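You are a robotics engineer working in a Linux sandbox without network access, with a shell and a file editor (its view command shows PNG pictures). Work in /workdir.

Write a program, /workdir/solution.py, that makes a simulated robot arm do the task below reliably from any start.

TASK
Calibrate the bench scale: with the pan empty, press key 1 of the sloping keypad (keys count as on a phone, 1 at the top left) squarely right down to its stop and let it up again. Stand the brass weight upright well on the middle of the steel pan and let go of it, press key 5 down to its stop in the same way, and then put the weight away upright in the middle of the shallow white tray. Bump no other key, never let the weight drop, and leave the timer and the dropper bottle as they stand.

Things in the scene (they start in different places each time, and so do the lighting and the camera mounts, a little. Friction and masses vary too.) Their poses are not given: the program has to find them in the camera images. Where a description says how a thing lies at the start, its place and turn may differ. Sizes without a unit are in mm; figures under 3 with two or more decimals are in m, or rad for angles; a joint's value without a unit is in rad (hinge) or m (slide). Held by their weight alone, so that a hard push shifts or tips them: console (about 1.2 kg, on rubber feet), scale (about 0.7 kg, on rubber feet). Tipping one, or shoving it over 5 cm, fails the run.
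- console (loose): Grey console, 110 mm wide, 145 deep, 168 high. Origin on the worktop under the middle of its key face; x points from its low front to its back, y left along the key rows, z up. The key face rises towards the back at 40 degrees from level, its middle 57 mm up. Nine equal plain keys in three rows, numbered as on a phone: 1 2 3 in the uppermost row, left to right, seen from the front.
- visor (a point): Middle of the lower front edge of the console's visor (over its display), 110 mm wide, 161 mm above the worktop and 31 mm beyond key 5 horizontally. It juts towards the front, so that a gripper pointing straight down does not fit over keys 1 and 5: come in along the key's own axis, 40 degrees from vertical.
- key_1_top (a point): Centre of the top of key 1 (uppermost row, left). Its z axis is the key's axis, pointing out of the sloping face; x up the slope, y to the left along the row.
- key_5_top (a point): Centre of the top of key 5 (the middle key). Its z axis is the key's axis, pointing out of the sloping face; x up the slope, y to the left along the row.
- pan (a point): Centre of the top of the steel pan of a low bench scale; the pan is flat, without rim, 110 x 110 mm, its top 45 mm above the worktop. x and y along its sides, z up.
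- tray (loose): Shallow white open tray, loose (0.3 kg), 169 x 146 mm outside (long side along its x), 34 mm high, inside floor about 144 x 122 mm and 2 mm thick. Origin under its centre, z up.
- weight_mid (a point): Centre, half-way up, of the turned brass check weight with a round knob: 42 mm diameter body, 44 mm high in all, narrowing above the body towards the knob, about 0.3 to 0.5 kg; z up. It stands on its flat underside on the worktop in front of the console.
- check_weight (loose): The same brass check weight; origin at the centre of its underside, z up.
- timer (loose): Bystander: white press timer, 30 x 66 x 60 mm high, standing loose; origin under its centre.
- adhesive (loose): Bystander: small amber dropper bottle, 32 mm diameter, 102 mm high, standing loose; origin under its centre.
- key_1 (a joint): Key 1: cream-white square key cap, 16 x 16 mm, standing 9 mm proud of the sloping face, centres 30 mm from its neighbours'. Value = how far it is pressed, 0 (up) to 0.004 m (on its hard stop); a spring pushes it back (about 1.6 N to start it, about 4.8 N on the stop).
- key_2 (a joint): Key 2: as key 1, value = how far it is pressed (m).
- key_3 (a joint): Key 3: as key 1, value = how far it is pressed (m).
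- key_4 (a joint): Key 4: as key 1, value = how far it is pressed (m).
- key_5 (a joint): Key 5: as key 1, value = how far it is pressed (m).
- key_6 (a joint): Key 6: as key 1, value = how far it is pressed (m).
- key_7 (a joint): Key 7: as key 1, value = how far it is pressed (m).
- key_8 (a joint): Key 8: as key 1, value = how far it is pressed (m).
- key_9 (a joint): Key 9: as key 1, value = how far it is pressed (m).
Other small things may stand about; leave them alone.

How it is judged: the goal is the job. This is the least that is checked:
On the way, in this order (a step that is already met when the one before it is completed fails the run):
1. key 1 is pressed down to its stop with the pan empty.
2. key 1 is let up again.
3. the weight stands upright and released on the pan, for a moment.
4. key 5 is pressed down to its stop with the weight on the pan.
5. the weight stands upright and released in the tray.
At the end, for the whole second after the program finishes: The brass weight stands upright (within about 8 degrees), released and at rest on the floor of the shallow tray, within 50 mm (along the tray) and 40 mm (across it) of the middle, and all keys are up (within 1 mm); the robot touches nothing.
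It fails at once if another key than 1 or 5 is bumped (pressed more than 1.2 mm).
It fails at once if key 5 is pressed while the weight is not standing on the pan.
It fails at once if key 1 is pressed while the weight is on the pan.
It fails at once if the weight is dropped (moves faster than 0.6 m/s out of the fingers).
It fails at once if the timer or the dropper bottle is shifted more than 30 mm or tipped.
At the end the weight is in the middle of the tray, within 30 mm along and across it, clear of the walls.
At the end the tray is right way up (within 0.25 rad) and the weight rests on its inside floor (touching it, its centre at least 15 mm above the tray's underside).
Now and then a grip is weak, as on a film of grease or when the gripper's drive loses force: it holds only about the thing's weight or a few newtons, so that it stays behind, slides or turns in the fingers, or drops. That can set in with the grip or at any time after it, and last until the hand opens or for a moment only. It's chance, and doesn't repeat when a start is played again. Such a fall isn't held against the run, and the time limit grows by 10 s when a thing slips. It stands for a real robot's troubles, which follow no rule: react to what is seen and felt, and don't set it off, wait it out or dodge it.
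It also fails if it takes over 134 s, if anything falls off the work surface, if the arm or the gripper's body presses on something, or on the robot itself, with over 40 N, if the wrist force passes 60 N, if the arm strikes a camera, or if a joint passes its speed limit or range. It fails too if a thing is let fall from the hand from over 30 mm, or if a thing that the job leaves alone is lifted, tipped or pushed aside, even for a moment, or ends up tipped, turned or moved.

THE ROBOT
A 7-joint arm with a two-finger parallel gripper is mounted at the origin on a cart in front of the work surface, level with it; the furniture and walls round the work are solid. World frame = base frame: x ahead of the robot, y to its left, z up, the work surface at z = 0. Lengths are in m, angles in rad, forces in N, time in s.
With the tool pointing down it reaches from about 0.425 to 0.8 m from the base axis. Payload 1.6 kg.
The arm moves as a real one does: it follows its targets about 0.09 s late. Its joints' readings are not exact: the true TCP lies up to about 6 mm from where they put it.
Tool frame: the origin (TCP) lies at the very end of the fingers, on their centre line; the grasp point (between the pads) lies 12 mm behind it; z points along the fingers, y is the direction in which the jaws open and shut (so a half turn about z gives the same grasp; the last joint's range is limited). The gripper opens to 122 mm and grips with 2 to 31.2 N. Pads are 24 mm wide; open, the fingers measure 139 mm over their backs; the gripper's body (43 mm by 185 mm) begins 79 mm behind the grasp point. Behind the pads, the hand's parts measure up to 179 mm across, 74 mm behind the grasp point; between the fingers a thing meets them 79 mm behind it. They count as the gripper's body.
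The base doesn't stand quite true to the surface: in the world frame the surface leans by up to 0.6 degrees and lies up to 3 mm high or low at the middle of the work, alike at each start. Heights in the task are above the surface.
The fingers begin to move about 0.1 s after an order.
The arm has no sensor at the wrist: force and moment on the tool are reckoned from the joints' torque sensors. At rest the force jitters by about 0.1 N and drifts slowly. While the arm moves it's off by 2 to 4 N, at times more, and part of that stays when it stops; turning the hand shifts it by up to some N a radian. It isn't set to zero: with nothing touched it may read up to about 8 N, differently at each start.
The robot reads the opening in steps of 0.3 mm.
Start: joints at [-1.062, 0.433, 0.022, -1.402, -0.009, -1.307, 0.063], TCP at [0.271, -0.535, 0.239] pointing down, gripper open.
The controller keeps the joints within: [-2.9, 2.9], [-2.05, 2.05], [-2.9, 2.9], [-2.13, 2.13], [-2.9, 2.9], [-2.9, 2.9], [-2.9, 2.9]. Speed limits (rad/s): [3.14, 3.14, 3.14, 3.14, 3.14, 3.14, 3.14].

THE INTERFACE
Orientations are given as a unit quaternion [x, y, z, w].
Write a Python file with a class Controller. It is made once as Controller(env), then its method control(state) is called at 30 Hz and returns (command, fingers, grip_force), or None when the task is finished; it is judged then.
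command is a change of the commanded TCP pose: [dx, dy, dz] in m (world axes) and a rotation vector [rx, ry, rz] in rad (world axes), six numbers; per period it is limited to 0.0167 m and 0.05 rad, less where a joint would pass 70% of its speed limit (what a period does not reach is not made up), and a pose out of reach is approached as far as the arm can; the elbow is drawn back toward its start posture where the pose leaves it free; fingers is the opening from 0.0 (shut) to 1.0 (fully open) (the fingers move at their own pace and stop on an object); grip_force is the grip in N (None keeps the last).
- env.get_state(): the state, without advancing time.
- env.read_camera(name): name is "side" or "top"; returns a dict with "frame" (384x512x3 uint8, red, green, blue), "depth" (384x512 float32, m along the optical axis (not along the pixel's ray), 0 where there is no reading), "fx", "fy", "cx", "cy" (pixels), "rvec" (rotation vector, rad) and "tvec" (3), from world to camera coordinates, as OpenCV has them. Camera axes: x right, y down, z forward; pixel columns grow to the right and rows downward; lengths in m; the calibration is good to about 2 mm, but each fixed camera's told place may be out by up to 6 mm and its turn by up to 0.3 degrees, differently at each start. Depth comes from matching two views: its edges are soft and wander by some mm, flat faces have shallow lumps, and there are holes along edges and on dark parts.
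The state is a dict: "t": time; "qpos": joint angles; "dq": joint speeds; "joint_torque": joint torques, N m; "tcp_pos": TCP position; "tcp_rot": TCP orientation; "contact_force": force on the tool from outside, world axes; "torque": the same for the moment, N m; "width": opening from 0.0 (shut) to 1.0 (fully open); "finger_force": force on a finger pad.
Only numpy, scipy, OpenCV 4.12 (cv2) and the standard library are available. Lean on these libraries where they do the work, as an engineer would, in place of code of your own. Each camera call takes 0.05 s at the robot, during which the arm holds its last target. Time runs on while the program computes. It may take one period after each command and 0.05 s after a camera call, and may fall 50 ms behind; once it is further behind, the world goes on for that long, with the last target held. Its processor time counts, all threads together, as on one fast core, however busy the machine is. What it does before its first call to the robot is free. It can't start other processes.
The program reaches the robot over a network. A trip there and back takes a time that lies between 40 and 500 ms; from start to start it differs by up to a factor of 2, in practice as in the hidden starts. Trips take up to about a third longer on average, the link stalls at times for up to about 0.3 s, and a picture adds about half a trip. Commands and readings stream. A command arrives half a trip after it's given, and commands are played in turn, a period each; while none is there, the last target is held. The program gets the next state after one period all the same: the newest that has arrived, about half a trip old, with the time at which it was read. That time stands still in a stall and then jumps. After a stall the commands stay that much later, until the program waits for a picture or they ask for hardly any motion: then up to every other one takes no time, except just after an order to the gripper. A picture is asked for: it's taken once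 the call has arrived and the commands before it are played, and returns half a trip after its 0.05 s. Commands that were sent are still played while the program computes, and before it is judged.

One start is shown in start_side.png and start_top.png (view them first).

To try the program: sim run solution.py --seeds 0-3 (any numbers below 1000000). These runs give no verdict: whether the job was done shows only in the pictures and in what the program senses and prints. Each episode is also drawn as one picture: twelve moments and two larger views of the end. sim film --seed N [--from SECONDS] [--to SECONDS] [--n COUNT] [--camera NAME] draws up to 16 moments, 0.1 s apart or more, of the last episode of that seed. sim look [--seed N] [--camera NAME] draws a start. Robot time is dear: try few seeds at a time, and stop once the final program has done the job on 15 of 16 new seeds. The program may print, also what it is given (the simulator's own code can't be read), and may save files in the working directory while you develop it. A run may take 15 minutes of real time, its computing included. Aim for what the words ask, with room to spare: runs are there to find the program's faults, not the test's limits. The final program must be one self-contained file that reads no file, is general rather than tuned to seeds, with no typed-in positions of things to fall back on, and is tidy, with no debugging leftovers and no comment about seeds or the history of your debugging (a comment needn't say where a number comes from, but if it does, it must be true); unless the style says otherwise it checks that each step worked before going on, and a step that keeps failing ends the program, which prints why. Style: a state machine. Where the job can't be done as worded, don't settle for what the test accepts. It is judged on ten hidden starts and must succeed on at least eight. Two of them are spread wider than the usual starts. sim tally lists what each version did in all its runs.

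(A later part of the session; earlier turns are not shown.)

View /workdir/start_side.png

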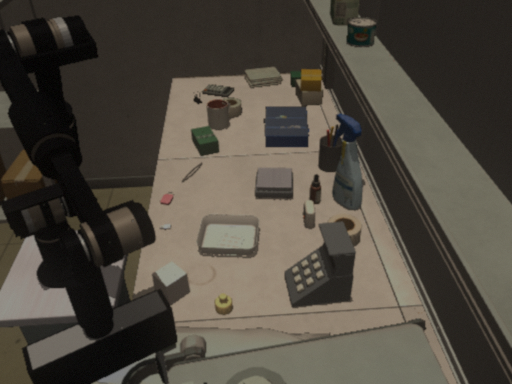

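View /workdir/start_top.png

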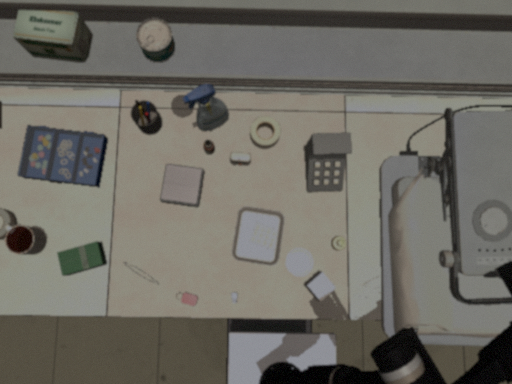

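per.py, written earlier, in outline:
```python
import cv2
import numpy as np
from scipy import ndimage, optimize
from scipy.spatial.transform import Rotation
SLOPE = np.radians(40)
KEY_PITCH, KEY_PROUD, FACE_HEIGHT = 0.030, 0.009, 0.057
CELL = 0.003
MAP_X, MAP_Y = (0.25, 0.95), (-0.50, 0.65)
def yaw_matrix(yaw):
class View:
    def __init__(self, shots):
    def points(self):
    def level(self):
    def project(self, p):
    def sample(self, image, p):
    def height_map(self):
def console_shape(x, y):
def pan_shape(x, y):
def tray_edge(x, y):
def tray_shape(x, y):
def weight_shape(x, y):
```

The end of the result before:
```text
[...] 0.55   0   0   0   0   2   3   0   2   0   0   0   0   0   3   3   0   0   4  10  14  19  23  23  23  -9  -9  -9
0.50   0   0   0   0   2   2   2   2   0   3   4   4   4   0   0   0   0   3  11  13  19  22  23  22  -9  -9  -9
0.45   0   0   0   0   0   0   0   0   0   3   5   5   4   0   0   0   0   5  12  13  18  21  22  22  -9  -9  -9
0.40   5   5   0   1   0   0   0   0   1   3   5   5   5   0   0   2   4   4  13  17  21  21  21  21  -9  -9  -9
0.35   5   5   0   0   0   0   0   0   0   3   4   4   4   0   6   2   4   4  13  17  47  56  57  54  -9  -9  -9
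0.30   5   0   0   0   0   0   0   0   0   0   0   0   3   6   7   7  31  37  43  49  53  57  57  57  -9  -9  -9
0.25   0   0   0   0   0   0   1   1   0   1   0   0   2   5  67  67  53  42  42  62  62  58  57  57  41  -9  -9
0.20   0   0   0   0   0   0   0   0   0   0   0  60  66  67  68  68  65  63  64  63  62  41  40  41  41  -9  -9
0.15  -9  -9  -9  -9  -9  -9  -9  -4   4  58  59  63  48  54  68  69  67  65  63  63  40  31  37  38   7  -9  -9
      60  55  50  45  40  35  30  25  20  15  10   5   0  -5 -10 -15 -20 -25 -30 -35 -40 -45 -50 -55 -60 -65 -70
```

```bash
cd /workdir; cat > exp_body.py <<'E'

import pickle
DT=1/30
def down(yaw): return Rotation.from_euler('z',yaw)*Rotation.from_euler('x',np.pi)
class Controller:
    def __init__(s, env):
        s.env=env; s.g=None; s.log=[]; s.shots={}; s.fing=1.0; s.tag=''
    def control(s, st):
        s.st=st
        if s.g is None:
            s.p=np.array(st['tcp_pos']); s.r=Rotation.from_quat(st['tcp_rot']); s.g=s.run()
        try: c=next(s.g)
        except StopIteration:
            pickle.dump((s.log,s.shots),open('/workdir/data/exp.pkl','wb')); return None
        s.log.append(dict(st,p=s.p.copy(),r=s.r.as_quat(),tag=s.tag))
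        return c,s.fing,20.
    def step(s,p,r):
        c=np.r_[p-s.p,(r*s.r.inv()).as_rotvec()]; s.p=p; s.r=r; return c
    def move(s,p,r=None,v=.2,w=.7):
        r=s.r if r is None else r
        p0,r0=s.p,s.r; dp=np.array(p)-p0; dr=(r*r0.inv()).as_rotvec()
        n=int(max(np.linalg.norm(dp)/v,np.linalg.norm(dr)/w,.3)*1.5/DT)
        for i in range(1,n+1):
            u=i/n; u=u*u*(3-2*u)
            yield s.step(p0+u*dp,Rotation.from_rotvec(u*dr)*r0)
    def wait(s,T):
        for i in range(int(T/DT)): yield np.zeros(6)
    def snap(s,name):
        yield from s.wait(.8)
        s.shots[name]={'top':[s.env.read_camera('top') for i in range(2)],'side':[s.env.read_camera('side') for i in range(2)],'st':s.env.get_state()}
        print(name,s.st['t'],np.round(s.p,4),np.round((s.st['tcp_pos']-s.p)*1000,1),np.round(s.st['qpos'],2),np.round(s.st['contact_force'],1))
    def run(s):
        yield from s.snap('bg')
        v=View(s.shots['bg']['top']); H=v.height_map()
        x,y,yaw,*_=match(H,console_shape,np.radians(np.arange(-60,61,3)))
        s.fing=0.
        yield from s.move(s.p+[0,0,.09])
        yield from s.move([.5,-.1,.3],down(yaw))
        Z=yaw_matrix(yaw); n=Z@[-np.sin(SLOPE),0,np.cos(SLOPE)]; u=Z@[np.cos(SLOPE),0,np.sin(SLOPE)]; l=Z[:,1]
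        k5=np.array([x,y,FACE_HEIGHT])+KEY_PROUD*n
        Rk=Rotation.from_matrix(np.c_[u,-l,-n])
        yield from s.move(k5+.1*n+[0,0,.05],Rk)
        yield from s.snap('far')
        yield from s.move(k5+.04*n)
        yield from s.snap('k5')
        yield from s.move(k5+.03*n+.03*u+.03*l)
        yield from s.snap('k1')
        yield from s.move(k5+.1*n)
        yield from s.move([.52,.03,.2])
        yield from s.move([.55,.05,.08])
        yield from s.snap('free')
        s.fing=.6
        yield from s.wait(.6)
        yield from s.snap('open')
        s.fing=0
        yield from s.move([.5,.03,.15],down(0))
        yield from s.move([.5,.03,.02])
        yield from s.snap('down')
        s.tag='touch'
        f0=s.st['contact_force'].copy()
        for i in range(150):
            yield s.step(s.p-[0,0,.006*DT],s.r)
            if s.st['contact_force'][2]-f0[2]>6: break
        yield from s.wait(1)
        yield from s.move(s.p+[0,0,.02],v=.02)
        yield from s.wait(1)
        s.tag=''
        yield from s.move([.45,.03,.25],down(1.2))
        yield from s.snap('turn')
E
cat per.py exp_body.py > exp.py; sim run exp.py --seeds 0; ls pics
```

```text
seed 0: ran (45.2 s, 0.47 s of it while the program computed)
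  peaks (forces smoothed over 0.04 s; joint_speed as a share of its limit): {'wrist_N': 23.98, 'joint_speed': 0.65}
  printed:
    bg 0.675 [ 0.2698 -0.5327  0.2353] [-0.1 -0.   0.1] [-1.06  0.43  0.03 -1.41 -0.01 -1.31  0.06] [ 2.2  1.9 -4.1]
    far 9.2833 [ 0.5656 -0.0849  0.1905] [ 1.9 -2.9  4. ] [ 0.51  0.26 -0.56 -2.12 -0.68 -0.17  1.01] [-1.4  1.2 -5.7]
    k5 12.4917 [ 0.6016 -0.0987  0.0945] [ 1.3 -1.4  1.5] [ 0.46  0.55 -0.58 -2.1  -0.28  0.1   0.7 ] [-0.5  2.1 -6.9]
    k1 15.3417 [ 0.6398 -0.0812  0.1062] [ 1.3 -2.2  3.1] [ 0.46  0.56 -0.55 -1.98 -0.1  -0.01  0.54] [-1.3  1.4 -6.2]
    free 20.325 [0.55 0.05 0.08] [ 1.4 -2.1  3.5] [ 1.03  0.68 -0.84 -2.12  0.32  0.01  0.5 ] [-0.3  2.  -6.4]
    open 23.2917 [0.55 0.05 0.08] [ 1.3 -1.8  3.2] [ 1.03  0.68 -0.84 -2.12  0.32  0.01  0.5 ] [ 0.1  2.3 -6.6]
    down 28.4167 [0.5  0.03 0.02] [ 1.1 -2.4  2.3] [ 0.31  0.55 -0.25 -1.89  0.19 -0.72 -0.05] [-3.3  1.9 -3.5]
    turn 42.1083 [0.45 0.03 0.25] [ 1.  -2.7  4.6] [ 0.11  0.13  0.02 -1.77  0.   -1.23 -1.07] [-3.6 -3.7 -6.2]
seed 0 drawn, picture: /workdir/pics/film_17_0.png
1 run
all.png
film_17_0.png
h.png
look_1.png
v0.png
v1.png
v2.png
v3.png
```

```bash
cd /workdir; cp data/exp.pkl data/exp0.pkl; cat > t2.py <<'E'
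from per import *
import pickle
np.set_printoptions(precision=3,suppress=True,linewidth=200)
log,sh=pickle.load(open('data/exp0.pkl','rb'))
rows=[]
for k in ('far','k5','k1','free','open','down'):
    row=[]
    for cam in('top','side'):
        v=View(sh[k][cam]); b=View(sh['bg'][cam]); v.R,v.eye=b.R,b.eye
        uv=v.project(sh[k]['st']['tcp_pos']); x,y=np.round(uv).astype(int)
        sl=np.s_[y-35:y+35,x-40:x+40]
        im=np.clip((v.rgb[sl][...,::-1]/255)**.6*300,0,255).astype(np.uint8)
        h=cv2.applyColorMap(np.clip((v.points[sl][...,2]-sh[k]['st']['tcp_pos'][2]+.05)/.2*255,0,255).astype(np.uint8),cv2.COLORMAP_TURBO);h[~v.valid[sl]]=0
        for a in(im,h):
            a=cv2.resize(a,None,fx=5,fy=5,interpolation=0); cv2.circle(a,tuple(((uv-[x-40,y-35]+.5)*5).astype(int)),3,(0,0,255),-1); row.append(a)
    rows.append(np.hstack(row))
cv2.imwrite('pics/g.png',np.vstack(rows))
for l in [l for l in log if l['tag']=='touch'][::3]: print(round(l['t'],2),l['p'][2].round(4),(l['tcp_pos']-l['p'])*1000,l['contact_force'],l['width'])
E
python3 t2.py
```

View /workdir/pics/g.png

View /workdir/pics/film_17_0.png

```text
28.42 0.0198 [ 1.078 -2.391  2.539] [-3.265  1.903 -3.55 ] 0.004133858267716535
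30.52 0.0192 [ 1.298 -2.6    4.048] [-2.54   1.088 -4.872] 0.004133858267716535
30.62 0.0186 [ 1.302 -2.607  4.651] [-2.81   1.094 -4.854] 0.004133858267716535
30.75 0.018 [ 1.387 -2.573  5.223] [-3.055  1.287 -4.525] 0.004133858267716535
30.84 0.0174 [ 1.309 -2.387  5.331] [-2.445  1.213 -4.049] 0.004133858267716535
30.9 0.0168 [ 1.289 -2.406  5.61 ] [-2.643  0.898 -3.782] 0.004133858267716535
31.03 0.0162 [ 1.322 -2.447  5.54 ] [-2.834  0.529 -3.872] 0.004133858267716535
31.12 0.0156 [ 1.41  -2.479  5.783] [-2.619  0.69  -3.491] 0.004133858267716535
31.23 0.015 [ 1.431 -2.498  5.848] [-2.093  0.916 -3.871] 0.004133858267716535
31.34 0.0144 [ 1.485 -2.519  5.929] [-2.357  0.574 -3.669] 0.004133858267716535
31.43 0.0138 [ 1.527 -2.513  6.108] [-2.136  0.635 -3.918] 0.004133858267716535
31.53 0.0132 [ 1.584 -2.505  6.251] [-2.309  0.842 -3.695] 0.004133858267716535
31.64 0.0126 [ 1.645 -2.495  6.368] [-2.78   0.606 -3.561] 0.004133858267716535
31.73 0.012 [ 1.702 -2.474  6.58 ] [-2.187  0.728 -3.281] 0.004133858267716535
31.82 0.0114 [ 1.763 -2.452  6.83 ] [-2.426  0.672 -3.139] 0.004133858267716535
31.82 0.0108 [ 1.763 -2.452  7.43 ] [-2.426  0.672 -3.139] 0.004133858267716535
32.04 0.0102 [ 1.918 -2.409  7.123] [-1.965  0.98  -3.451] 0.004133858267716535
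32.14 0.0096 [ 1.937 -2.444  7.544] [-2.234  0.625 -3.001] 0.004133858267716535
32.24 0.009 [ 1.928 -2.413  7.317] [-2.394  0.961 -3.381] 0.004133858267716535
32.34 0.0084 [ 1.481 -2.503  6.75 ] [-2.611  1.303 -3.155] 0.004133858267716535
32.42 0.0078 [ 1.416 -2.533  6.651] [-2.399  1.739 -3.261] 0.004133858267716535
32.53 0.0072 [ 1.326 -2.567  6.29 ] [-2.564  1.05  -3.876] 0.004133858267716535
32.64 0.0066 [ 1.302 -2.575  6.128] [-2.787  0.303 -3.002] 0.004133858267716535
32.72 0.006 [ 1.297 -2.585  6.252] [-2.906  0.804 -3.111] 0.004133858267716535
32.83 0.0054 [ 1.285 -2.573  6.125] [-3.522  0.761 -2.731] 0.004133858267716535
32.94 0.0048 [ 1.295 -2.584  6.089] [-4.001  0.732 -2.6  ] 0.004133858267716535
33.04 0.0042 [ 1.29  -2.571  6.091] [-3.791  0.843 -2.474] 0.004133858267716535
33.12 0.0036 [ 1.294 -2.572  6.243] [-3.72   1.131 -1.971] 0.004133858267716535
33.25 0.003 [ 1.297 -2.569  6.053] [-3.536  0.998 -2.259] 0.004133858267716535
33.34 0.0024 [ 1.297 -2.583  6.105] [-3.074  1.091 -2.364] 0.004133858267716535
33.45 0.0018 [ 1.301 -2.577  6.053] [-3.187  1.357 -2.297] 0.004133858267716535
33.53 0.0012 [ 1.306 -2.574  6.159] [-3.462  1.423 -2.652] 0.004133858267716535
33.6 0.0006 [ 1.286 -2.574  6.355] [-3.054  1.004 -2.958] 0.004133858267716535
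33.73 0.0 [ 1.296 -2.572  6.157] [-3.416  1.66  -3.01 ] 0.004133858267716535
33.83 -0.0006 [ 1.287 -2.573  6.202] [-3.069  1.446 -2.839] 0.004133858267716535
33.94 -0.0012 [ 1.292 -2.572  6.107] [-3.517  1.042 -2.814] 0.004133858267716535
34.04 -0.0018 [ 1.294 -2.573  6.101] [-3.199  0.847 -2.86 ] 0.004133858267716535
34.13 -0.0024 [ 1.298 -2.568  6.156] [-3.542  0.903 -2.86 ] 0.004133858267716535
34.21 -0.003 [ 1.301 -2.585  6.306] [-3.498  1.056 -2.816] 0.004133858267716535
34.32 -0.0036 [ 1.294 -2.57   6.257] [-3.125  0.957 -3.235] 0.004133858267716535
34.42 -0.0042 [ 1.299 -2.574  6.209] [-2.699  0.389 -3.012] 0.004133858267716535
34.55 -0.0048 [ 1.298 -2.567  6.057] [-3.065  0.486 -2.411] 0.004133858267716535
34.6 -0.0054 [ 1.292 -2.571  6.357] [-2.898  0.86  -2.507] 0.004133858267716535
34.74 -0.006 [ 1.296 -2.569  6.109] [-2.825  1.32  -1.869] 0.004133858267716535
34.84 -0.0066 [ 1.295 -2.576  6.104] [-2.948  0.802 -2.262] 0.004133858267716535
34.91 -0.0072 [ 1.295 -2.579  6.305] [-2.663  0.759 -2.281] 0.004133858267716535
35.03 -0.0078 [ 1.299 -2.58   6.162] [-2.846  1.223 -2.853] 0.004133858267716535
35.13 -0.0084 [ 1.309 -2.572  6.53 ] [-2.937  1.359 -1.569] 0.004133858267716535
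35.24 -0.0088 [ 1.308 -2.575  6.858] [-4.132  1.265  3.368] 0.004133858267716535
35.34 -0.0088 [ 1.302 -2.573  6.829] [-4.941  1.405  5.616] 0.004133858267716535
35.43 -0.0088 [ 1.302 -2.584  6.806] [-5.278  1.452  7.563] 0.004133858267716535
35.52 -0.0088 [ 1.309 -2.582  6.785] [-6.095  1.56   9.352] 0.004133858267716535
35.63 -0.0088 [ 1.305 -2.579  6.752] [-6.87   1.446 12.165] 0.004133858267716535
35.73 -0.0088 [ 1.299 -2.576  6.741] [-6.778  1.78  13.297] 0.004133858267716535
35.84 -0.0088 [ 1.309 -2.585  6.737] [-7.458  1.668 14.141] 0.004133858267716535
35.92 -0.0088 [ 1.301 -2.583  6.728] [-7.711  1.642 14.56 ] 0.004133858267716535
36.04 -0.0088 [ 1.293 -2.589  6.714] [-7.813  1.739 15.598] 0.004133858267716535
36.14 -0.0088 [ 1.298 -2.586  6.71 ] [-7.766  1.882 16.074] 0.004133858267716535
36.23 -0.0088 [ 1.295 -2.578  6.673] [-7.938  1.941 16.741] 0.004133858267716535
36.34 -0.0084 [ 1.291 -2.583  6.244] [-7.985  1.98  17.359] 0.004133858267716535
36.41 -0.0075 [ 1.299 -2.589  5.389] [-8.292  2.068 17.629] 0.004133858267716535
36.54 -0.0063 [ 1.296 -2.584  4.162] [-8.662  2.175 18.375] 0.004133858267716535
36.64 -0.0048 [ 1.288 -2.592  2.626] [-8.411  1.953 19.032] 0.004133858267716535
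36.73 -0.003 [ 1.296 -2.581  0.88 ] [-8.803  2.411 19.61 ] 0.004133858267716535
36.84 -0.0011 [ 1.297 -2.596 -1.02 ] [-8.904  2.105 20.057] 0.004133858267716535
36.91 0.0009 [ 1.288 -2.594 -3.001] [-8.366  2.207 19.456] 0.004133858267716535
37.02 0.0029 [ 1.296 -2.588 -4.94 ] [-6.927  2.124 14.351] 0.004133858267716535
37.14 0.0048 [ 1.286 -2.598 -6.816] [-4.882  1.585  8.917] 0.004133858267716535
37.23 0.0066 [ 1.285 -2.596 -8.562] [-3.118  1.396  3.794] 0.004133858267716535
37.33 0.0082 [  1.281  -2.591 -10.095] [-2.51   0.684 -0.756] 0.004133858267716535
37.44 0.0095 [ -0.675  -2.971 -10.12 ] [-1.93   0.535 -3.94 ] 0.004133858267716535
37.53 0.0105 [-2.463 -3.184 -8.388] [-2.168  0.637 -4.251] 0.004133858267716535
37.64 0.0111 [-1.49  -3.275 -5.6  ] [-2.51  -0.191 -5.076] 0.004133858267716535
37.74 0.0112 [-1.8   -3.294 -2.943] [-3.853 -0.549 -3.838] 0.004133858267716535
37.83 0.0112 [-0.387 -2.76  -0.592] [-3.267  0.557 -4.399] 0.004133858267716535
37.93 0.0112 [ 0.336 -2.646  1.232] [-3.694  0.611 -4.8  ] 0.004133858267716535
38.04 0.0112 [ 0.779 -2.588  2.508] [-3.838  1.12  -4.703] 0.004133858267716535
38.11 0.0112 [ 0.948 -2.576  2.964] [-3.834  0.695 -5.106] 0.004133858267716535
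38.24 0.0112 [ 1.102 -2.571  3.2  ] [-3.361  0.052 -5.074] 0.004133858267716535
38.33 0.0112 [ 1.146 -2.575  3.187] [-3.15   0.383 -5.15 ] 0.004133858267716535
38.43 0.0112 [ 1.236 -2.572  3.215] [-3.149  0.073 -4.952] 0.004133858267716535
38.54 0.0112 [ 1.322 -2.563  3.263] [-2.979  0.266 -5.332] 0.004133858267716535
38.64 0.0112 [ 1.388 -2.555  3.302] [-3.26   0.435 -5.375] 0.004133858267716535
```

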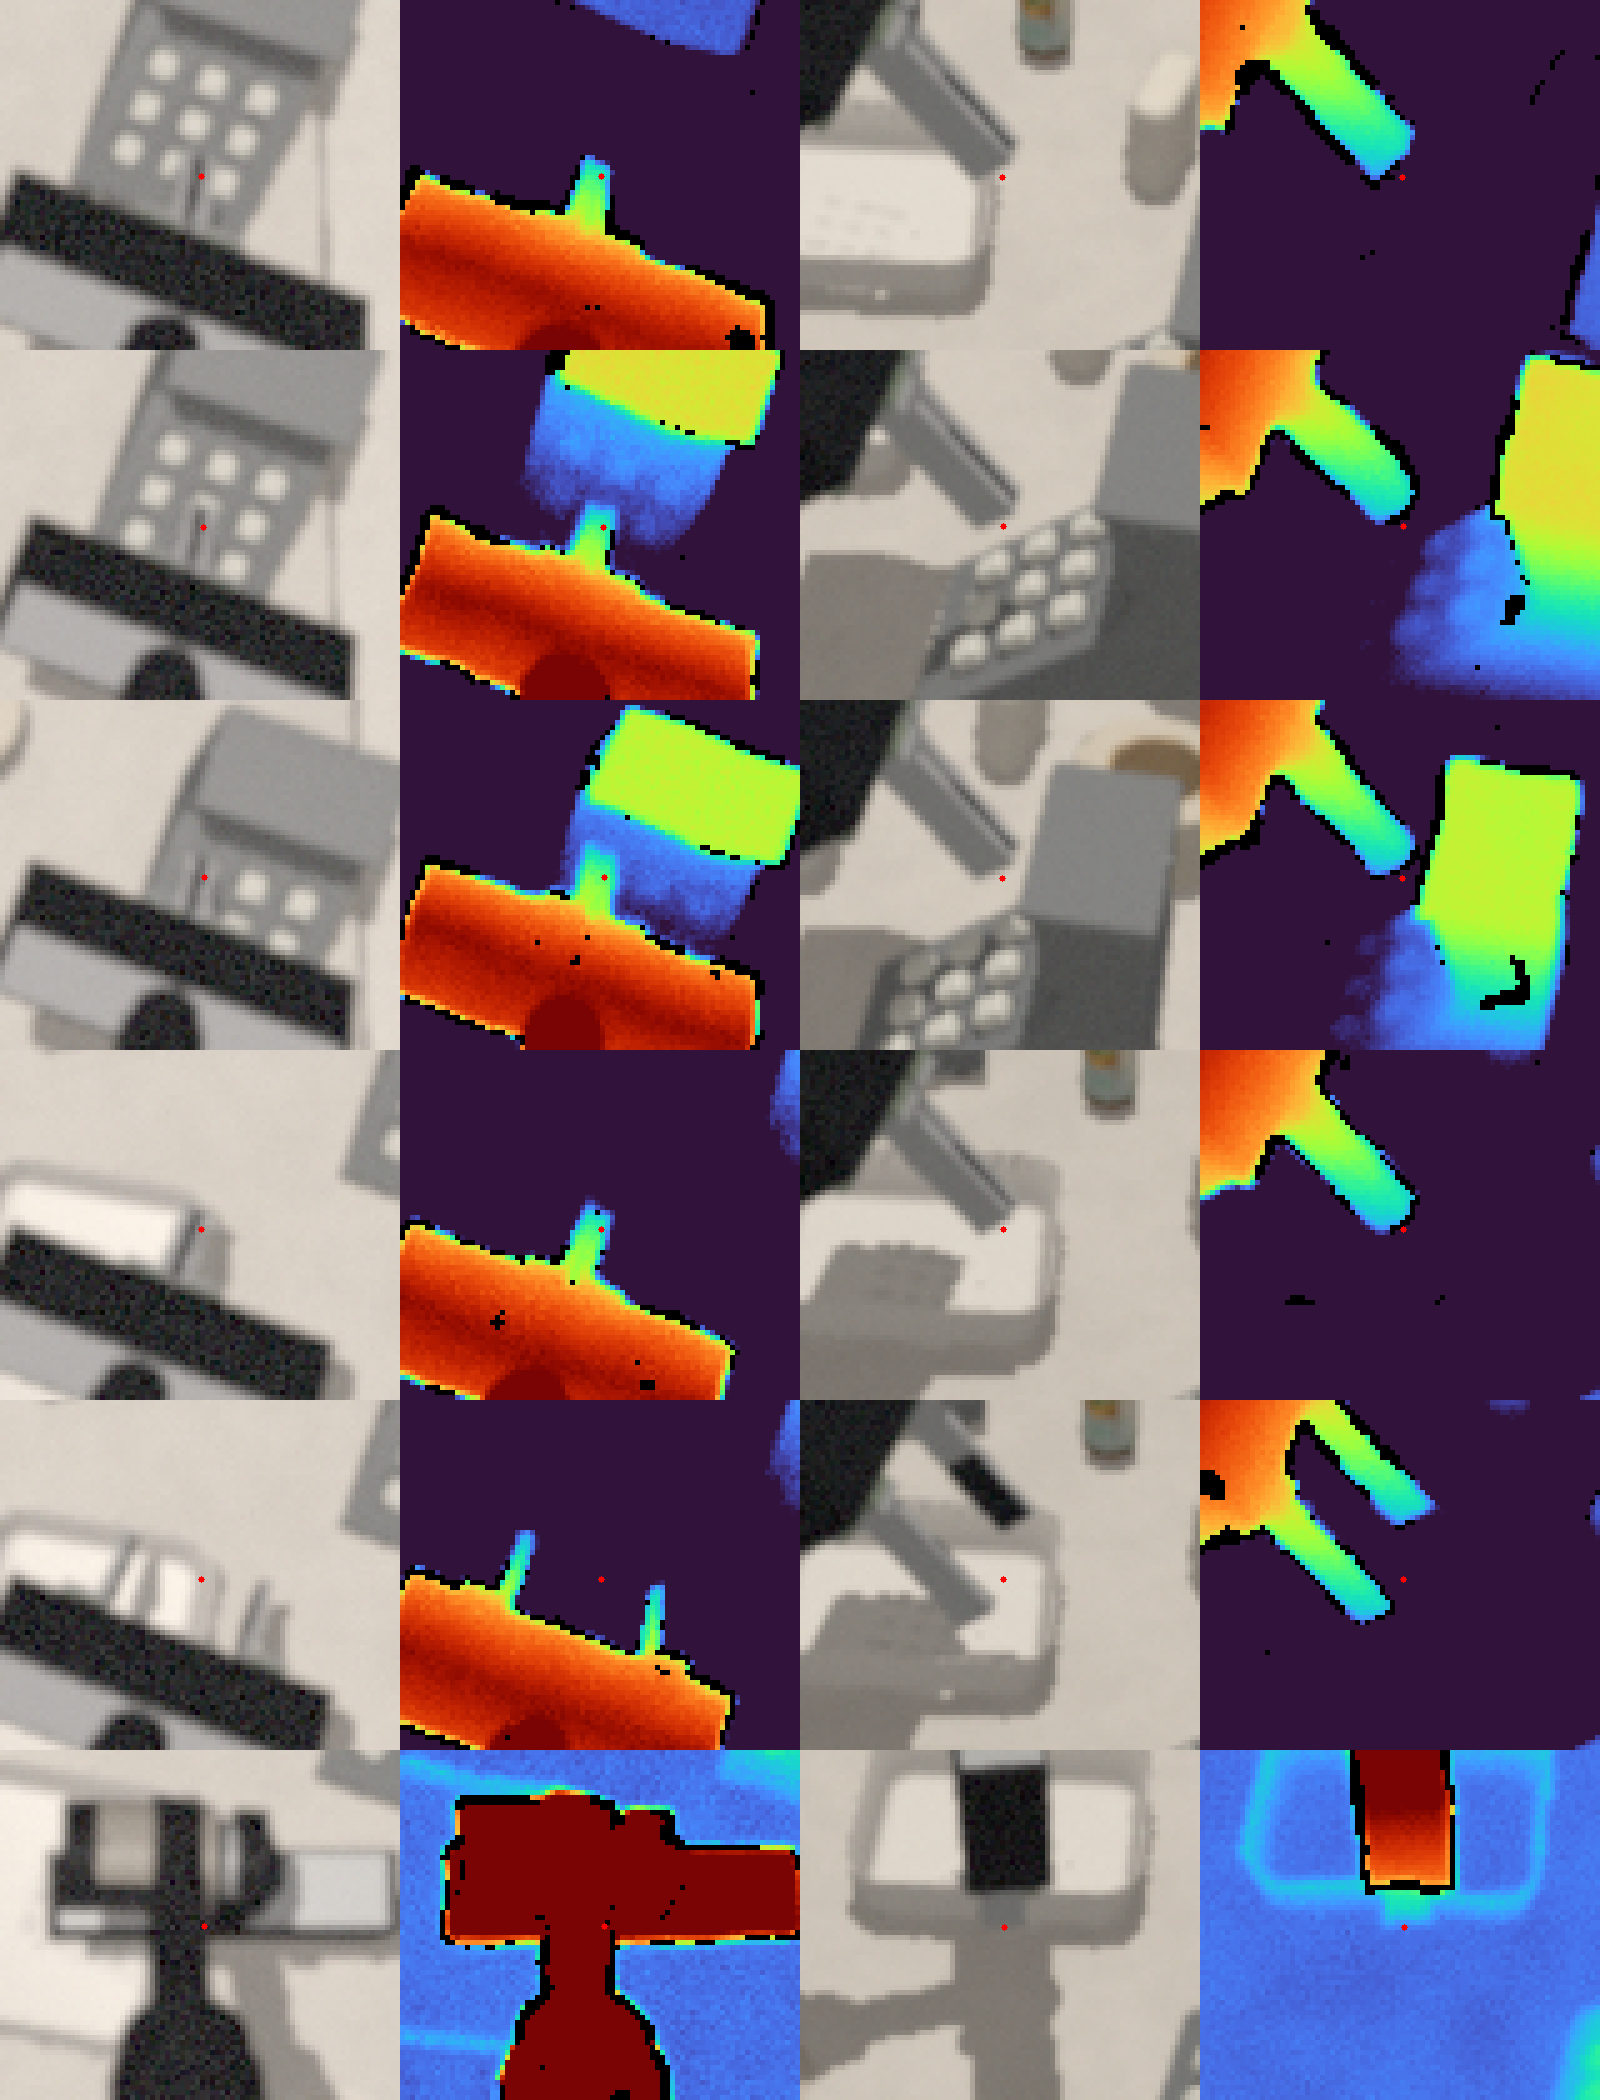

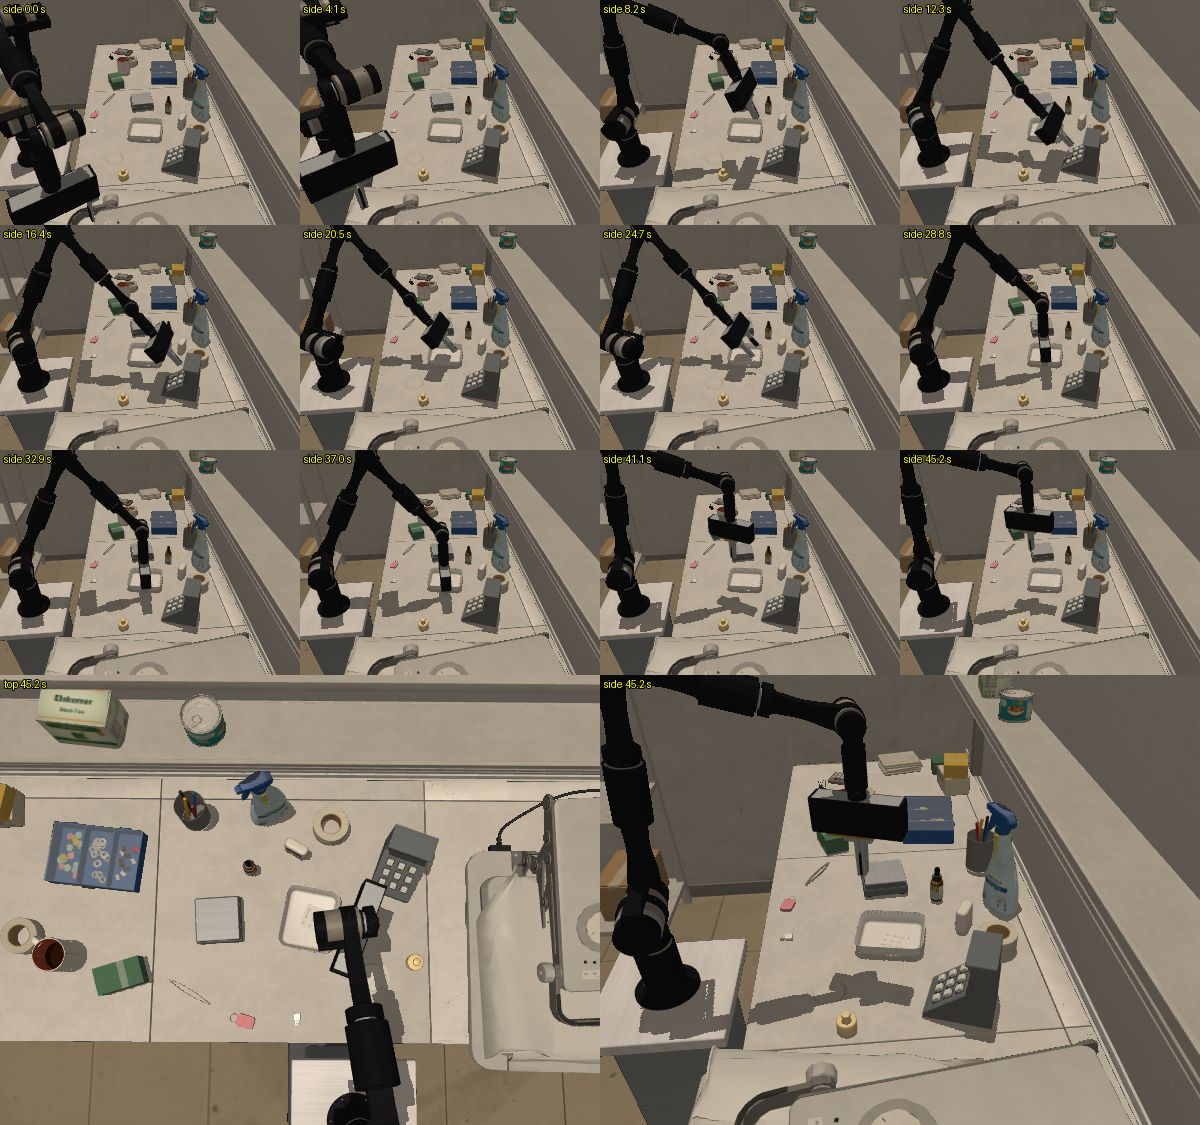

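```bash
cd /workdir; cat > t3.py <<'E'
from per import *
import pickle
np.set_printoptions(precision=4,suppress=True,linewidth=200)
log,sh=pickle.load(open('data/exp0.pkl','rb'))
L=log[::4]
Q=np.array([l['qpos'] for l in L]);P=np.array([l['tcp_pos'] for l in L]);RR=Rotation.from_quat([l['tcp_rot'] for l in L])
import itertools
def rot(Q,ax):
    R=Rotation.identity(len(Q));Rs=[R]
    for i in range(7): R=R*Rotation.from_rotvec(Q[:,i:i+1]*ax[i]);Rs.append(R)
    return Rs
best=[]
for sg in itertools.product([1,-1],repeat=7):
    ax=np.array([[0,0,1],[0,1,0]]*3+[[0,0,1]])*np.array(sg)[:,None]
    D=rot(Q,ax)[-1].inv()*RR; best.append(((D*D.mean().inv()).magnitude().max(),sg,D.mean().as_quat(),ax))
best.sort(key=lambda b:b[0]);print([b[:3] for b in best[:2]])
Rs=rot(Q,best[0][3]); A=np.concatenate([R.as_matrix() for R in Rs],2).reshape(-1,24)
x=np.linalg.lstsq(A,P.ravel(),rcond=1e-6)[0];print(x.reshape(8,3),abs(A@x-P.ravel()).max())
for l in log[::12]: print(round(l['t'],1),np.round(l['qpos'],2),np.round((l['tcp_pos']-l['p'])*1000,1),np.round((Rotation.from_quat(l['tcp_rot'])*Rotation.from_quat(l['r']).inv()).as_rotvec(),3),np.round(l['contact_force'],1))
rows=[]
for cam in('top','side'):
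  row=[]
  for ax in((1,2),(0,2)):
    im=np.zeros((600,750,3),np.uint8)
    for k in ('far','k5','k1','free'):
        v=View(sh[k][cam]); b=View(sh['bg'][cam]); v.R,v.eye=b.R,b.eye
        st=sh[k]['st']; q=(v.points[v.valid]-st['tcp_pos'])@Rotation.from_quat(st['tcp_rot']).as_matrix(); col=v.rgb[v.valid]
        ok=(abs(q[:,0])<.04)&(abs(q[:,1])<.12)&(q[:,2]<.01)&(q[:,2]>-.19)
        for a,c in zip(q[ok],col[ok]): cv2.circle(im,(int(375+a[ax[0]]*3000),int(570+a[ax[1]]*3000)),1,(0,0,255) if c.mean()<25 else (255,255,255),-1)
    for g in range(0,750,30): im[:,(g+15)%750]|=40
    for g in range(0,600,30): im[g]|=40
    im[:,375]|=100; im[570]|=100
    row.append(im)
  rows.append(np.hstack(row))
cv2.imwrite('pics/g.png',np.vstack(rows))
E
python3 t3.py
```

View /workdir/pics/g.png

```text
[(np.float64(8.227938349672914e-16), (1, 1, 1, -1, 1, -1, 1), array([-0.,  0., -1., -0.])), (np.float64(0.9921533643756629), (1, -1, 1, 1, 1, 1, 1), array([-0.2153, -0.0025,  0.9765,  0.    ]))]
[[ 0.     -0.      0.102 ]
 [-0.      0.0324  0.102 ]
 [-0.      0.0324  0.2459]
 [ 0.     -0.0315  0.2459]
 [-0.     -0.0315  0.2026]
 [ 0.     -0.0174  0.2026]
 [-0.     -0.0173  0.1528]
 [-0.      0.      0.1528]] 8.135853102331225e-16
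0.0 [-1.06  0.43  0.03 -1.41 -0.01 -1.31  0.06] [0. 0. 0.] [0. 0. 0.] [ 2.3  2.4 -4. ]
0.3 [-1.06  0.43  0.03 -1.41 -0.01 -1.31  0.06] [-0.  -0.   0.1] [-0. -0. -0.] [ 2.2  2.  -4. ]
0.7 [-1.06  0.43  0.03 -1.41 -0.01 -1.31  0.06] [-0.1 -0.  -0.5] [-0.  0.  0.] [ 2.2  1.9 -4.1]
3.1 [-1.06  0.43  0.03 -1.41 -0.01 -1.32  0.06] [ -0.7   1.2 -62.6] [0.004 0.002 0.   ] [ 3.7  2.2 -6.5]
3.5 [-1.07  0.4   0.03 -1.27 -0.01 -1.48  0.07] [ -1.2  -3.7 -14.5] [-0.005  0.    -0.002] [ 0.6  4.7 -5.3]
3.9 [-1.07  0.4   0.04 -1.23 -0.02 -1.52  0.07] [-13.1 -28.4   5.7] [-0.008 -0.003 -0.043] [ 0.7  2.7 -5.9]
4.3 [-1.03  0.36  0.05 -1.29 -0.02 -1.49  0.07] [-22.3 -47.    6.3] [-0.008 -0.003 -0.074] [ 0.2  2.4 -6.4]
4.7 [-0.96  0.3   0.06 -1.38 -0.02 -1.46  0.07] [-29.6 -60.8   7. ] [-0.006 -0.003 -0.097] [ 0.5  2.5 -3.7]
5.1 [-0.86  0.24  0.09 -1.47 -0.02 -1.43  0.09] [-33.  -66.7   7.3] [-0.006 -0.004 -0.108] [-0.5  1.6 -5. ]
5.5 [-0.75  0.19  0.13 -1.54 -0.02 -1.41  0.13] [-35.6 -72.3   7.6] [-0.005 -0.005 -0.116] [-0.4  1.9 -5.7]
5.9 [-0.62  0.16  0.17 -1.59 -0.03 -1.39  0.18] [-30.2 -61.8   7. ] [-0.005 -0.006 -0.099] [-0.6  1.5 -5.3]
6.3 [-0.5   0.16  0.2  -1.6  -0.03 -1.38  0.22] [-25.  -51.3   7.3] [-0.005 -0.008 -0.081] [-1.5  2.9 -4.6]
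6.7 [-0.41  0.17  0.22 -1.59 -0.04 -1.38  0.25] [-18.3 -33.9   4.7] [-0.004 -0.004 -0.051] [-1.5  3.5 -5.1]
7.1 [-0.33  0.19  0.22 -1.57 -0.05 -1.38  0.27] [-3.  -8.4  4.9] [ 0.     0.002 -0.007] [-3.1  2.7 -4. ]
7.5 [-0.29  0.2   0.19 -1.57 -0.05 -1.35  0.27] [-11.3  -7.8  31.6] [0.057 0.149 0.001] [-0.6  2.7 -3.5]
7.9 [-0.23  0.15  0.15 -1.72 -0.09 -1.08  0.32] [-22.  -14.3  44.4] [ 0.095  0.248 -0.01 ] [-0.8  3.2 -5. ]
8.3 [-0.1   0.11  0.08 -1.98 -0.3  -0.61  0.56] [-14.6  -9.1  33. ] [ 0.066  0.178 -0.005] [-2.1  0.4 -4.1]
8.7 [ 0.34  0.21 -0.37 -2.12 -0.71 -0.24  1.02] [ 1.4 -5.4  9.2] [ 0.007  0.011 -0.007] [-1.1  1.4 -6.5]
9.1 [ 0.5   0.26 -0.55 -2.12 -0.69 -0.17  1.03] [ 2.8 -2.8  5. ] [-0.004 -0.01  -0.001] [-1.7  1.  -7. ]
11.1 [ 0.53  0.27 -0.58 -2.11 -0.64 -0.17  0.98] [-6.7  0.5 24.5] [-0.005 -0.006  0.001] [-1.4  0.5 -6.6]
11.5 [ 0.54  0.37 -0.62 -2.11 -0.56 -0.07  0.93] [-18.8   7.7  62.5] [-0.005 -0.009  0.004] [-1.3  2.6 -5.8]
11.9 [ 0.48  0.55 -0.62 -2.11 -0.43  0.1   0.84] [-0.7 -4.   9.2] [-0.009 -0.006 -0.001] [ 1.   2.6 -7. ]
12.3 [ 0.46  0.56 -0.59 -2.1  -0.32  0.1   0.74] [ 1.  -2.5  0.4] [-0.008 -0.001  0.002] [-1.2  2.4 -7.1]
14.3 [ 0.45  0.54 -0.57 -2.09 -0.21  0.09  0.63] [-24.3 -14.4  -4.5] [-0.005 -0.006  0.   ] [-0.2  2.8 -7. ]
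14.7 [ 0.45  0.55 -0.55 -2.01 -0.16  0.02  0.6 ] [ -6.8 -10.9   5.5] [-0.001 -0.016 -0.006] [-1.4  1.8 -7.8]
15.1 [ 0.46  0.56 -0.55 -1.99 -0.12 -0.01  0.56] [ 1.1 -2.1  3.7] [-0.004 -0.007  0.001] [-0.9  1.8 -6.4]
17.2 [ 0.46  0.57 -0.55 -1.98 -0.07 -0.01  0.51] [26.3 -1.  -8.4] [-0.005 -0.006  0.001] [-1.2  1.7 -6.8]
17.6 [ 0.52  0.5  -0.61 -2.05 -0.05 -0.01  0.48] [ 40.6  -4.6 -15.6] [-0.009 -0.005 -0.005] [-1.5  1.9 -9.7]
18.0 [ 0.62  0.43 -0.7  -2.11  0.01 -0.03  0.42] [ 20.  -46.5 -19.8] [-0.006 -0.006  0.002] [-0.2  2.3 -7.2]
18.4 [ 0.92  0.44 -0.92 -2.11  0.05 -0.12  0.5 ] [ 21.8 -64.1 -26.2] [-0.001 -0.006 -0.006] [-0.5  0.6 -6.5]
18.8 [ 1.27  0.48 -1.13 -2.09  0.07 -0.25  0.61] [ -3.5 -11.5  16.9] [ 0.001 -0.002  0.004] [-0.9  2.3 -7.5]
19.2 [ 1.25  0.52 -1.1  -2.09  0.1  -0.22  0.62] [-14.  -13.   77.2] [-0.001 -0.014  0.002] [-0.8  3.3 -6.1]
19.6 [ 1.08  0.64 -0.91 -2.11  0.26 -0.05  0.53] [-2.6 -6.4 32.4] [-0.004 -0.012  0.   ] [ 0.1  3.4 -5.3]
20.0 [ 1.02  0.68 -0.84 -2.12  0.32  0.01  0.5 ] [ 2.4 -5.7  4.5] [-0.004 -0.009 -0.005] [-0.4  2.4 -5.5]
22.0 [ 1.03  0.68 -0.84 -2.12  0.32  0.01  0.5 ] [ 1.3 -1.8  3.2] [-0.005 -0.006  0.002] [-0.1  2.1 -6.3]
22.4 [ 1.03  0.68 -0.84 -2.12  0.32  0.01  0.5 ] [ 1.3 -1.8  3.2] [-0.005 -0.006  0.002] [-0.   2.5 -6.3]
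22.8 [ 1.03  0.68 -0.84 -2.12  0.32  0.01  0.5 ] [ 1.3 -1.8  3.2] [-0.005 -0.006  0.002] [ 0.1  2.3 -6.7]
23.2 [ 1.03  0.68 -0.84 -2.12  0.32  0.01  0.5 ] [ 1.3 -1.8  3.2] [-0.005 -0.006  0.002] [-0.1  2.2 -6.5]
25.2 [ 1.03  0.68 -0.84 -2.12  0.32  0.01  0.5 ] [ 5.5 -0.1 -2.8] [-0.016 -0.066 -0.028] [-0.1  2.  -6.5]
25.6 [ 0.99  0.62 -0.81 -2.1   0.27 -0.09  0.45] [ 11.9   3.8 -20.9] [-0.047 -0.194 -0.095] [-0.3  1.9 -6.9]
26.0 [ 0.81  0.47 -0.68 -2.02  0.19 -0.38  0.29] [ 15.3   4.7 -25.4] [-0.052 -0.241 -0.12 ] [-1.   2.8 -4.9]
26.4 [ 0.58  0.4  -0.52 -1.86  0.19 -0.77  0.07] [  9.6   2.  -16.9] [-0.036 -0.157 -0.076] [-2.8  0.6 -6.1]
26.9 [ 0.44  0.4  -0.42 -1.76  0.18 -1.   -0.03] [ 0.3 -2.6 18.4] [-0.005 -0.023 -0.009] [-3.4 -0.2 -5.6]
27.2 [ 0.4   0.4  -0.37 -1.75  0.17 -1.   -0.03] [ 3.3 -2.5 90.2] [ 0.001 -0.014  0.002] [-1.8  1.8 -4.5]
27.6 [ 0.37  0.46 -0.33 -1.82  0.18 -0.89 -0.04] [ 1.8  1.2 75.9] [-0.002 -0.009  0.01 ] [-3.8  1.7 -4.1]
28.1 [ 0.32  0.55 -0.26 -1.88  0.2  -0.73 -0.06] [1.3 0.5 6.3] [-0.002 -0.007  0.008] [-3.7  1.4 -4.2]
30.5 [ 0.29  0.55 -0.23 -1.89  0.18 -0.72 -0.04] [ 1.3 -2.6  3.6] [-0.001 -0.008  0.002] [-2.8  1.2 -4.7]
30.9 [ 0.29  0.55 -0.23 -1.89  0.18 -0.72 -0.04] [ 1.3 -2.4  5.3] [-0.001 -0.008  0.002] [-2.6  0.8 -3.9]
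31.2 [ 0.28  0.55 -0.21 -1.89  0.17 -0.71 -0.03] [ 1.4 -2.5  6. ] [-0.001 -0.008  0.002] [-2.3  0.9 -4. ]
31.7 [ 0.27  0.55 -0.2  -1.9   0.16 -0.7  -0.02] [ 1.7 -2.5  6.4] [-0.001 -0.01   0.002] [-2.5  0.6 -3.6]
32.1 [ 0.26  0.55 -0.19 -1.9   0.15 -0.7  -0.02] [ 1.9 -2.4  7.2] [-0.    -0.011  0.002] [-2.   0.8 -3.2]
32.4 [ 0.26  0.55 -0.19 -1.9   0.15 -0.69 -0.01] [ 1.4 -2.5  6.6] [-0.001 -0.008  0.002] [-2.4  1.4 -3.4]
32.9 [ 0.25  0.55 -0.18 -1.91  0.14 -0.69 -0.01] [ 1.3 -2.6  6.2] [-0.001 -0.008  0.002] [-3.7  0.9 -2.7]
33.3 [ 0.25  0.55 -0.17 -1.91  0.14 -0.68 -0.  ] [ 1.3 -2.6  6.1] [-0.001 -0.008  0.002] [-3.4  0.7 -2.5]
33.6 [ 0.24  0.56 -0.16 -1.91  0.13 -0.67 -0.  ] [ 1.3 -2.6  6.4] [-0.001 -0.008  0.002] [-3.4  1.5 -3.2]
34.1 [ 0.24  0.56 -0.15 -1.92  0.13 -0.67  0.  ] [ 1.3 -2.6  6.1] [-0.001 -0.008  0.002] [-3.6  1.2 -2.9]
34.5 [ 0.23  0.56 -0.15 -1.92  0.13 -0.66  0.01] [ 1.3 -2.6  6.3] [-0.001 -0.008  0.002] [-3.1  0.4 -2.9]
34.9 [ 0.23  0.57 -0.14 -1.92  0.12 -0.66  0.01] [ 1.3 -2.6  6.1] [-0.001 -0.008  0.002] [-2.8  1.  -2.4]
35.3 [ 0.23  0.57 -0.14 -1.92  0.12 -0.65  0.01] [ 1.3 -2.6  6.8] [-0.001 -0.007  0.002] [-4.4  1.4  4.1]
35.7 [ 0.22  0.57 -0.14 -1.92  0.12 -0.65  0.01] [ 1.3 -2.6  6.7] [-0.001 -0.007  0.002] [-7.   1.6 12.9]
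36.1 [ 0.22  0.57 -0.13 -1.92  0.11 -0.65  0.02] [ 1.3 -2.6  6.7] [-0.001 -0.007  0.002] [-7.8  1.7 15.6]
36.5 [ 0.22  0.57 -0.13 -1.92  0.11 -0.65  0.02] [ 1.3 -2.6  5. ] [-0.001 -0.006  0.002] [-8.   2.  18.2]
36.9 [ 0.22  0.57 -0.13 -1.92  0.11 -0.65  0.02] [ 1.3 -2.6 -1.7] [-0.002 -0.005  0.002] [-9.1  2.1 20.2]
37.3 [ 0.21  0.56 -0.12 -1.92  0.1  -0.66  0.03] [ 1.3 -2.6 -9.1] [-0.003 -0.005  0.003] [-2.4  1.   1.9]
37.7 [ 0.21  0.55 -0.12 -1.92  0.1  -0.68  0.03] [-1.8 -3.3 -4.8] [-0.003 -0.001  0.001] [-3.2 -0.4 -4.6]
38.1 [ 0.21  0.54 -0.12 -1.92  0.09 -0.69  0.03] [ 0.9 -2.6  2.8] [-0.001 -0.007  0.002] [-4.   1.1 -5.1]
38.5 [ 0.21  0.53 -0.12 -1.92  0.09 -0.69  0.04] [ 1.3 -2.6  3.2] [-0.001 -0.007  0.002] [-3.1  0.2 -5.1]
38.8 [ 0.21  0.53 -0.11 -1.92  0.09 -0.69  0.04] [ 2.2 -2.5  0.5] [-0.001 -0.008 -0.013] [-3.4  0.3 -5.4]
39.3 [ 0.2   0.53 -0.11 -1.92  0.08 -0.69  0.04] [  8.4  -2.4 -25.6] [-0.    -0.01  -0.145] [-3.5  0.9 -5.5]
39.7 [ 0.19  0.48 -0.09 -1.92  0.06 -0.73 -0.04] [ 13.7  -2.5 -50.5] [ 0.001 -0.01  -0.271] [-4.5  0.9 -4.3]
40.0 [ 0.16  0.4  -0.04 -1.92  0.02 -0.82 -0.21] [ 14.4  -2.8 -65.4] [ 0.002 -0.006 -0.343] [-3.4  0.4 -6.7]
40.5 [ 0.12  0.3   0.   -1.9   0.   -0.94 -0.47] [ 11.9  -3.2 -64.3] [ 0.003 -0.002 -0.333] [-4.5  0.3 -5. ]
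40.9 [ 0.1   0.21  0.03 -1.86 -0.   -1.07 -0.74] [  8.3  -3.2 -47.5] [ 0.005 -0.002 -0.249] [-5.9 -1.5 -3.6]
41.2 [ 0.09  0.15  0.04 -1.81 -0.   -1.17 -0.94] [  3.1  -3.7 -22.1] [ 0.004 -0.002 -0.121] [-2.9 -3.8 -5.8]
41.7 [ 0.09  0.13  0.04 -1.78  0.   -1.23 -1.06] [ 0.2 -3.2  2.1] [ 0.006 -0.003 -0.003] [-3.9 -3.  -6. ]
42.1 [ 0.11  0.13  0.02 -1.77  0.   -1.23 -1.07] [ 1.  -2.7  4.5] [ 0.007 -0.007  0.002] [-3.3 -3.7 -6.4]
```

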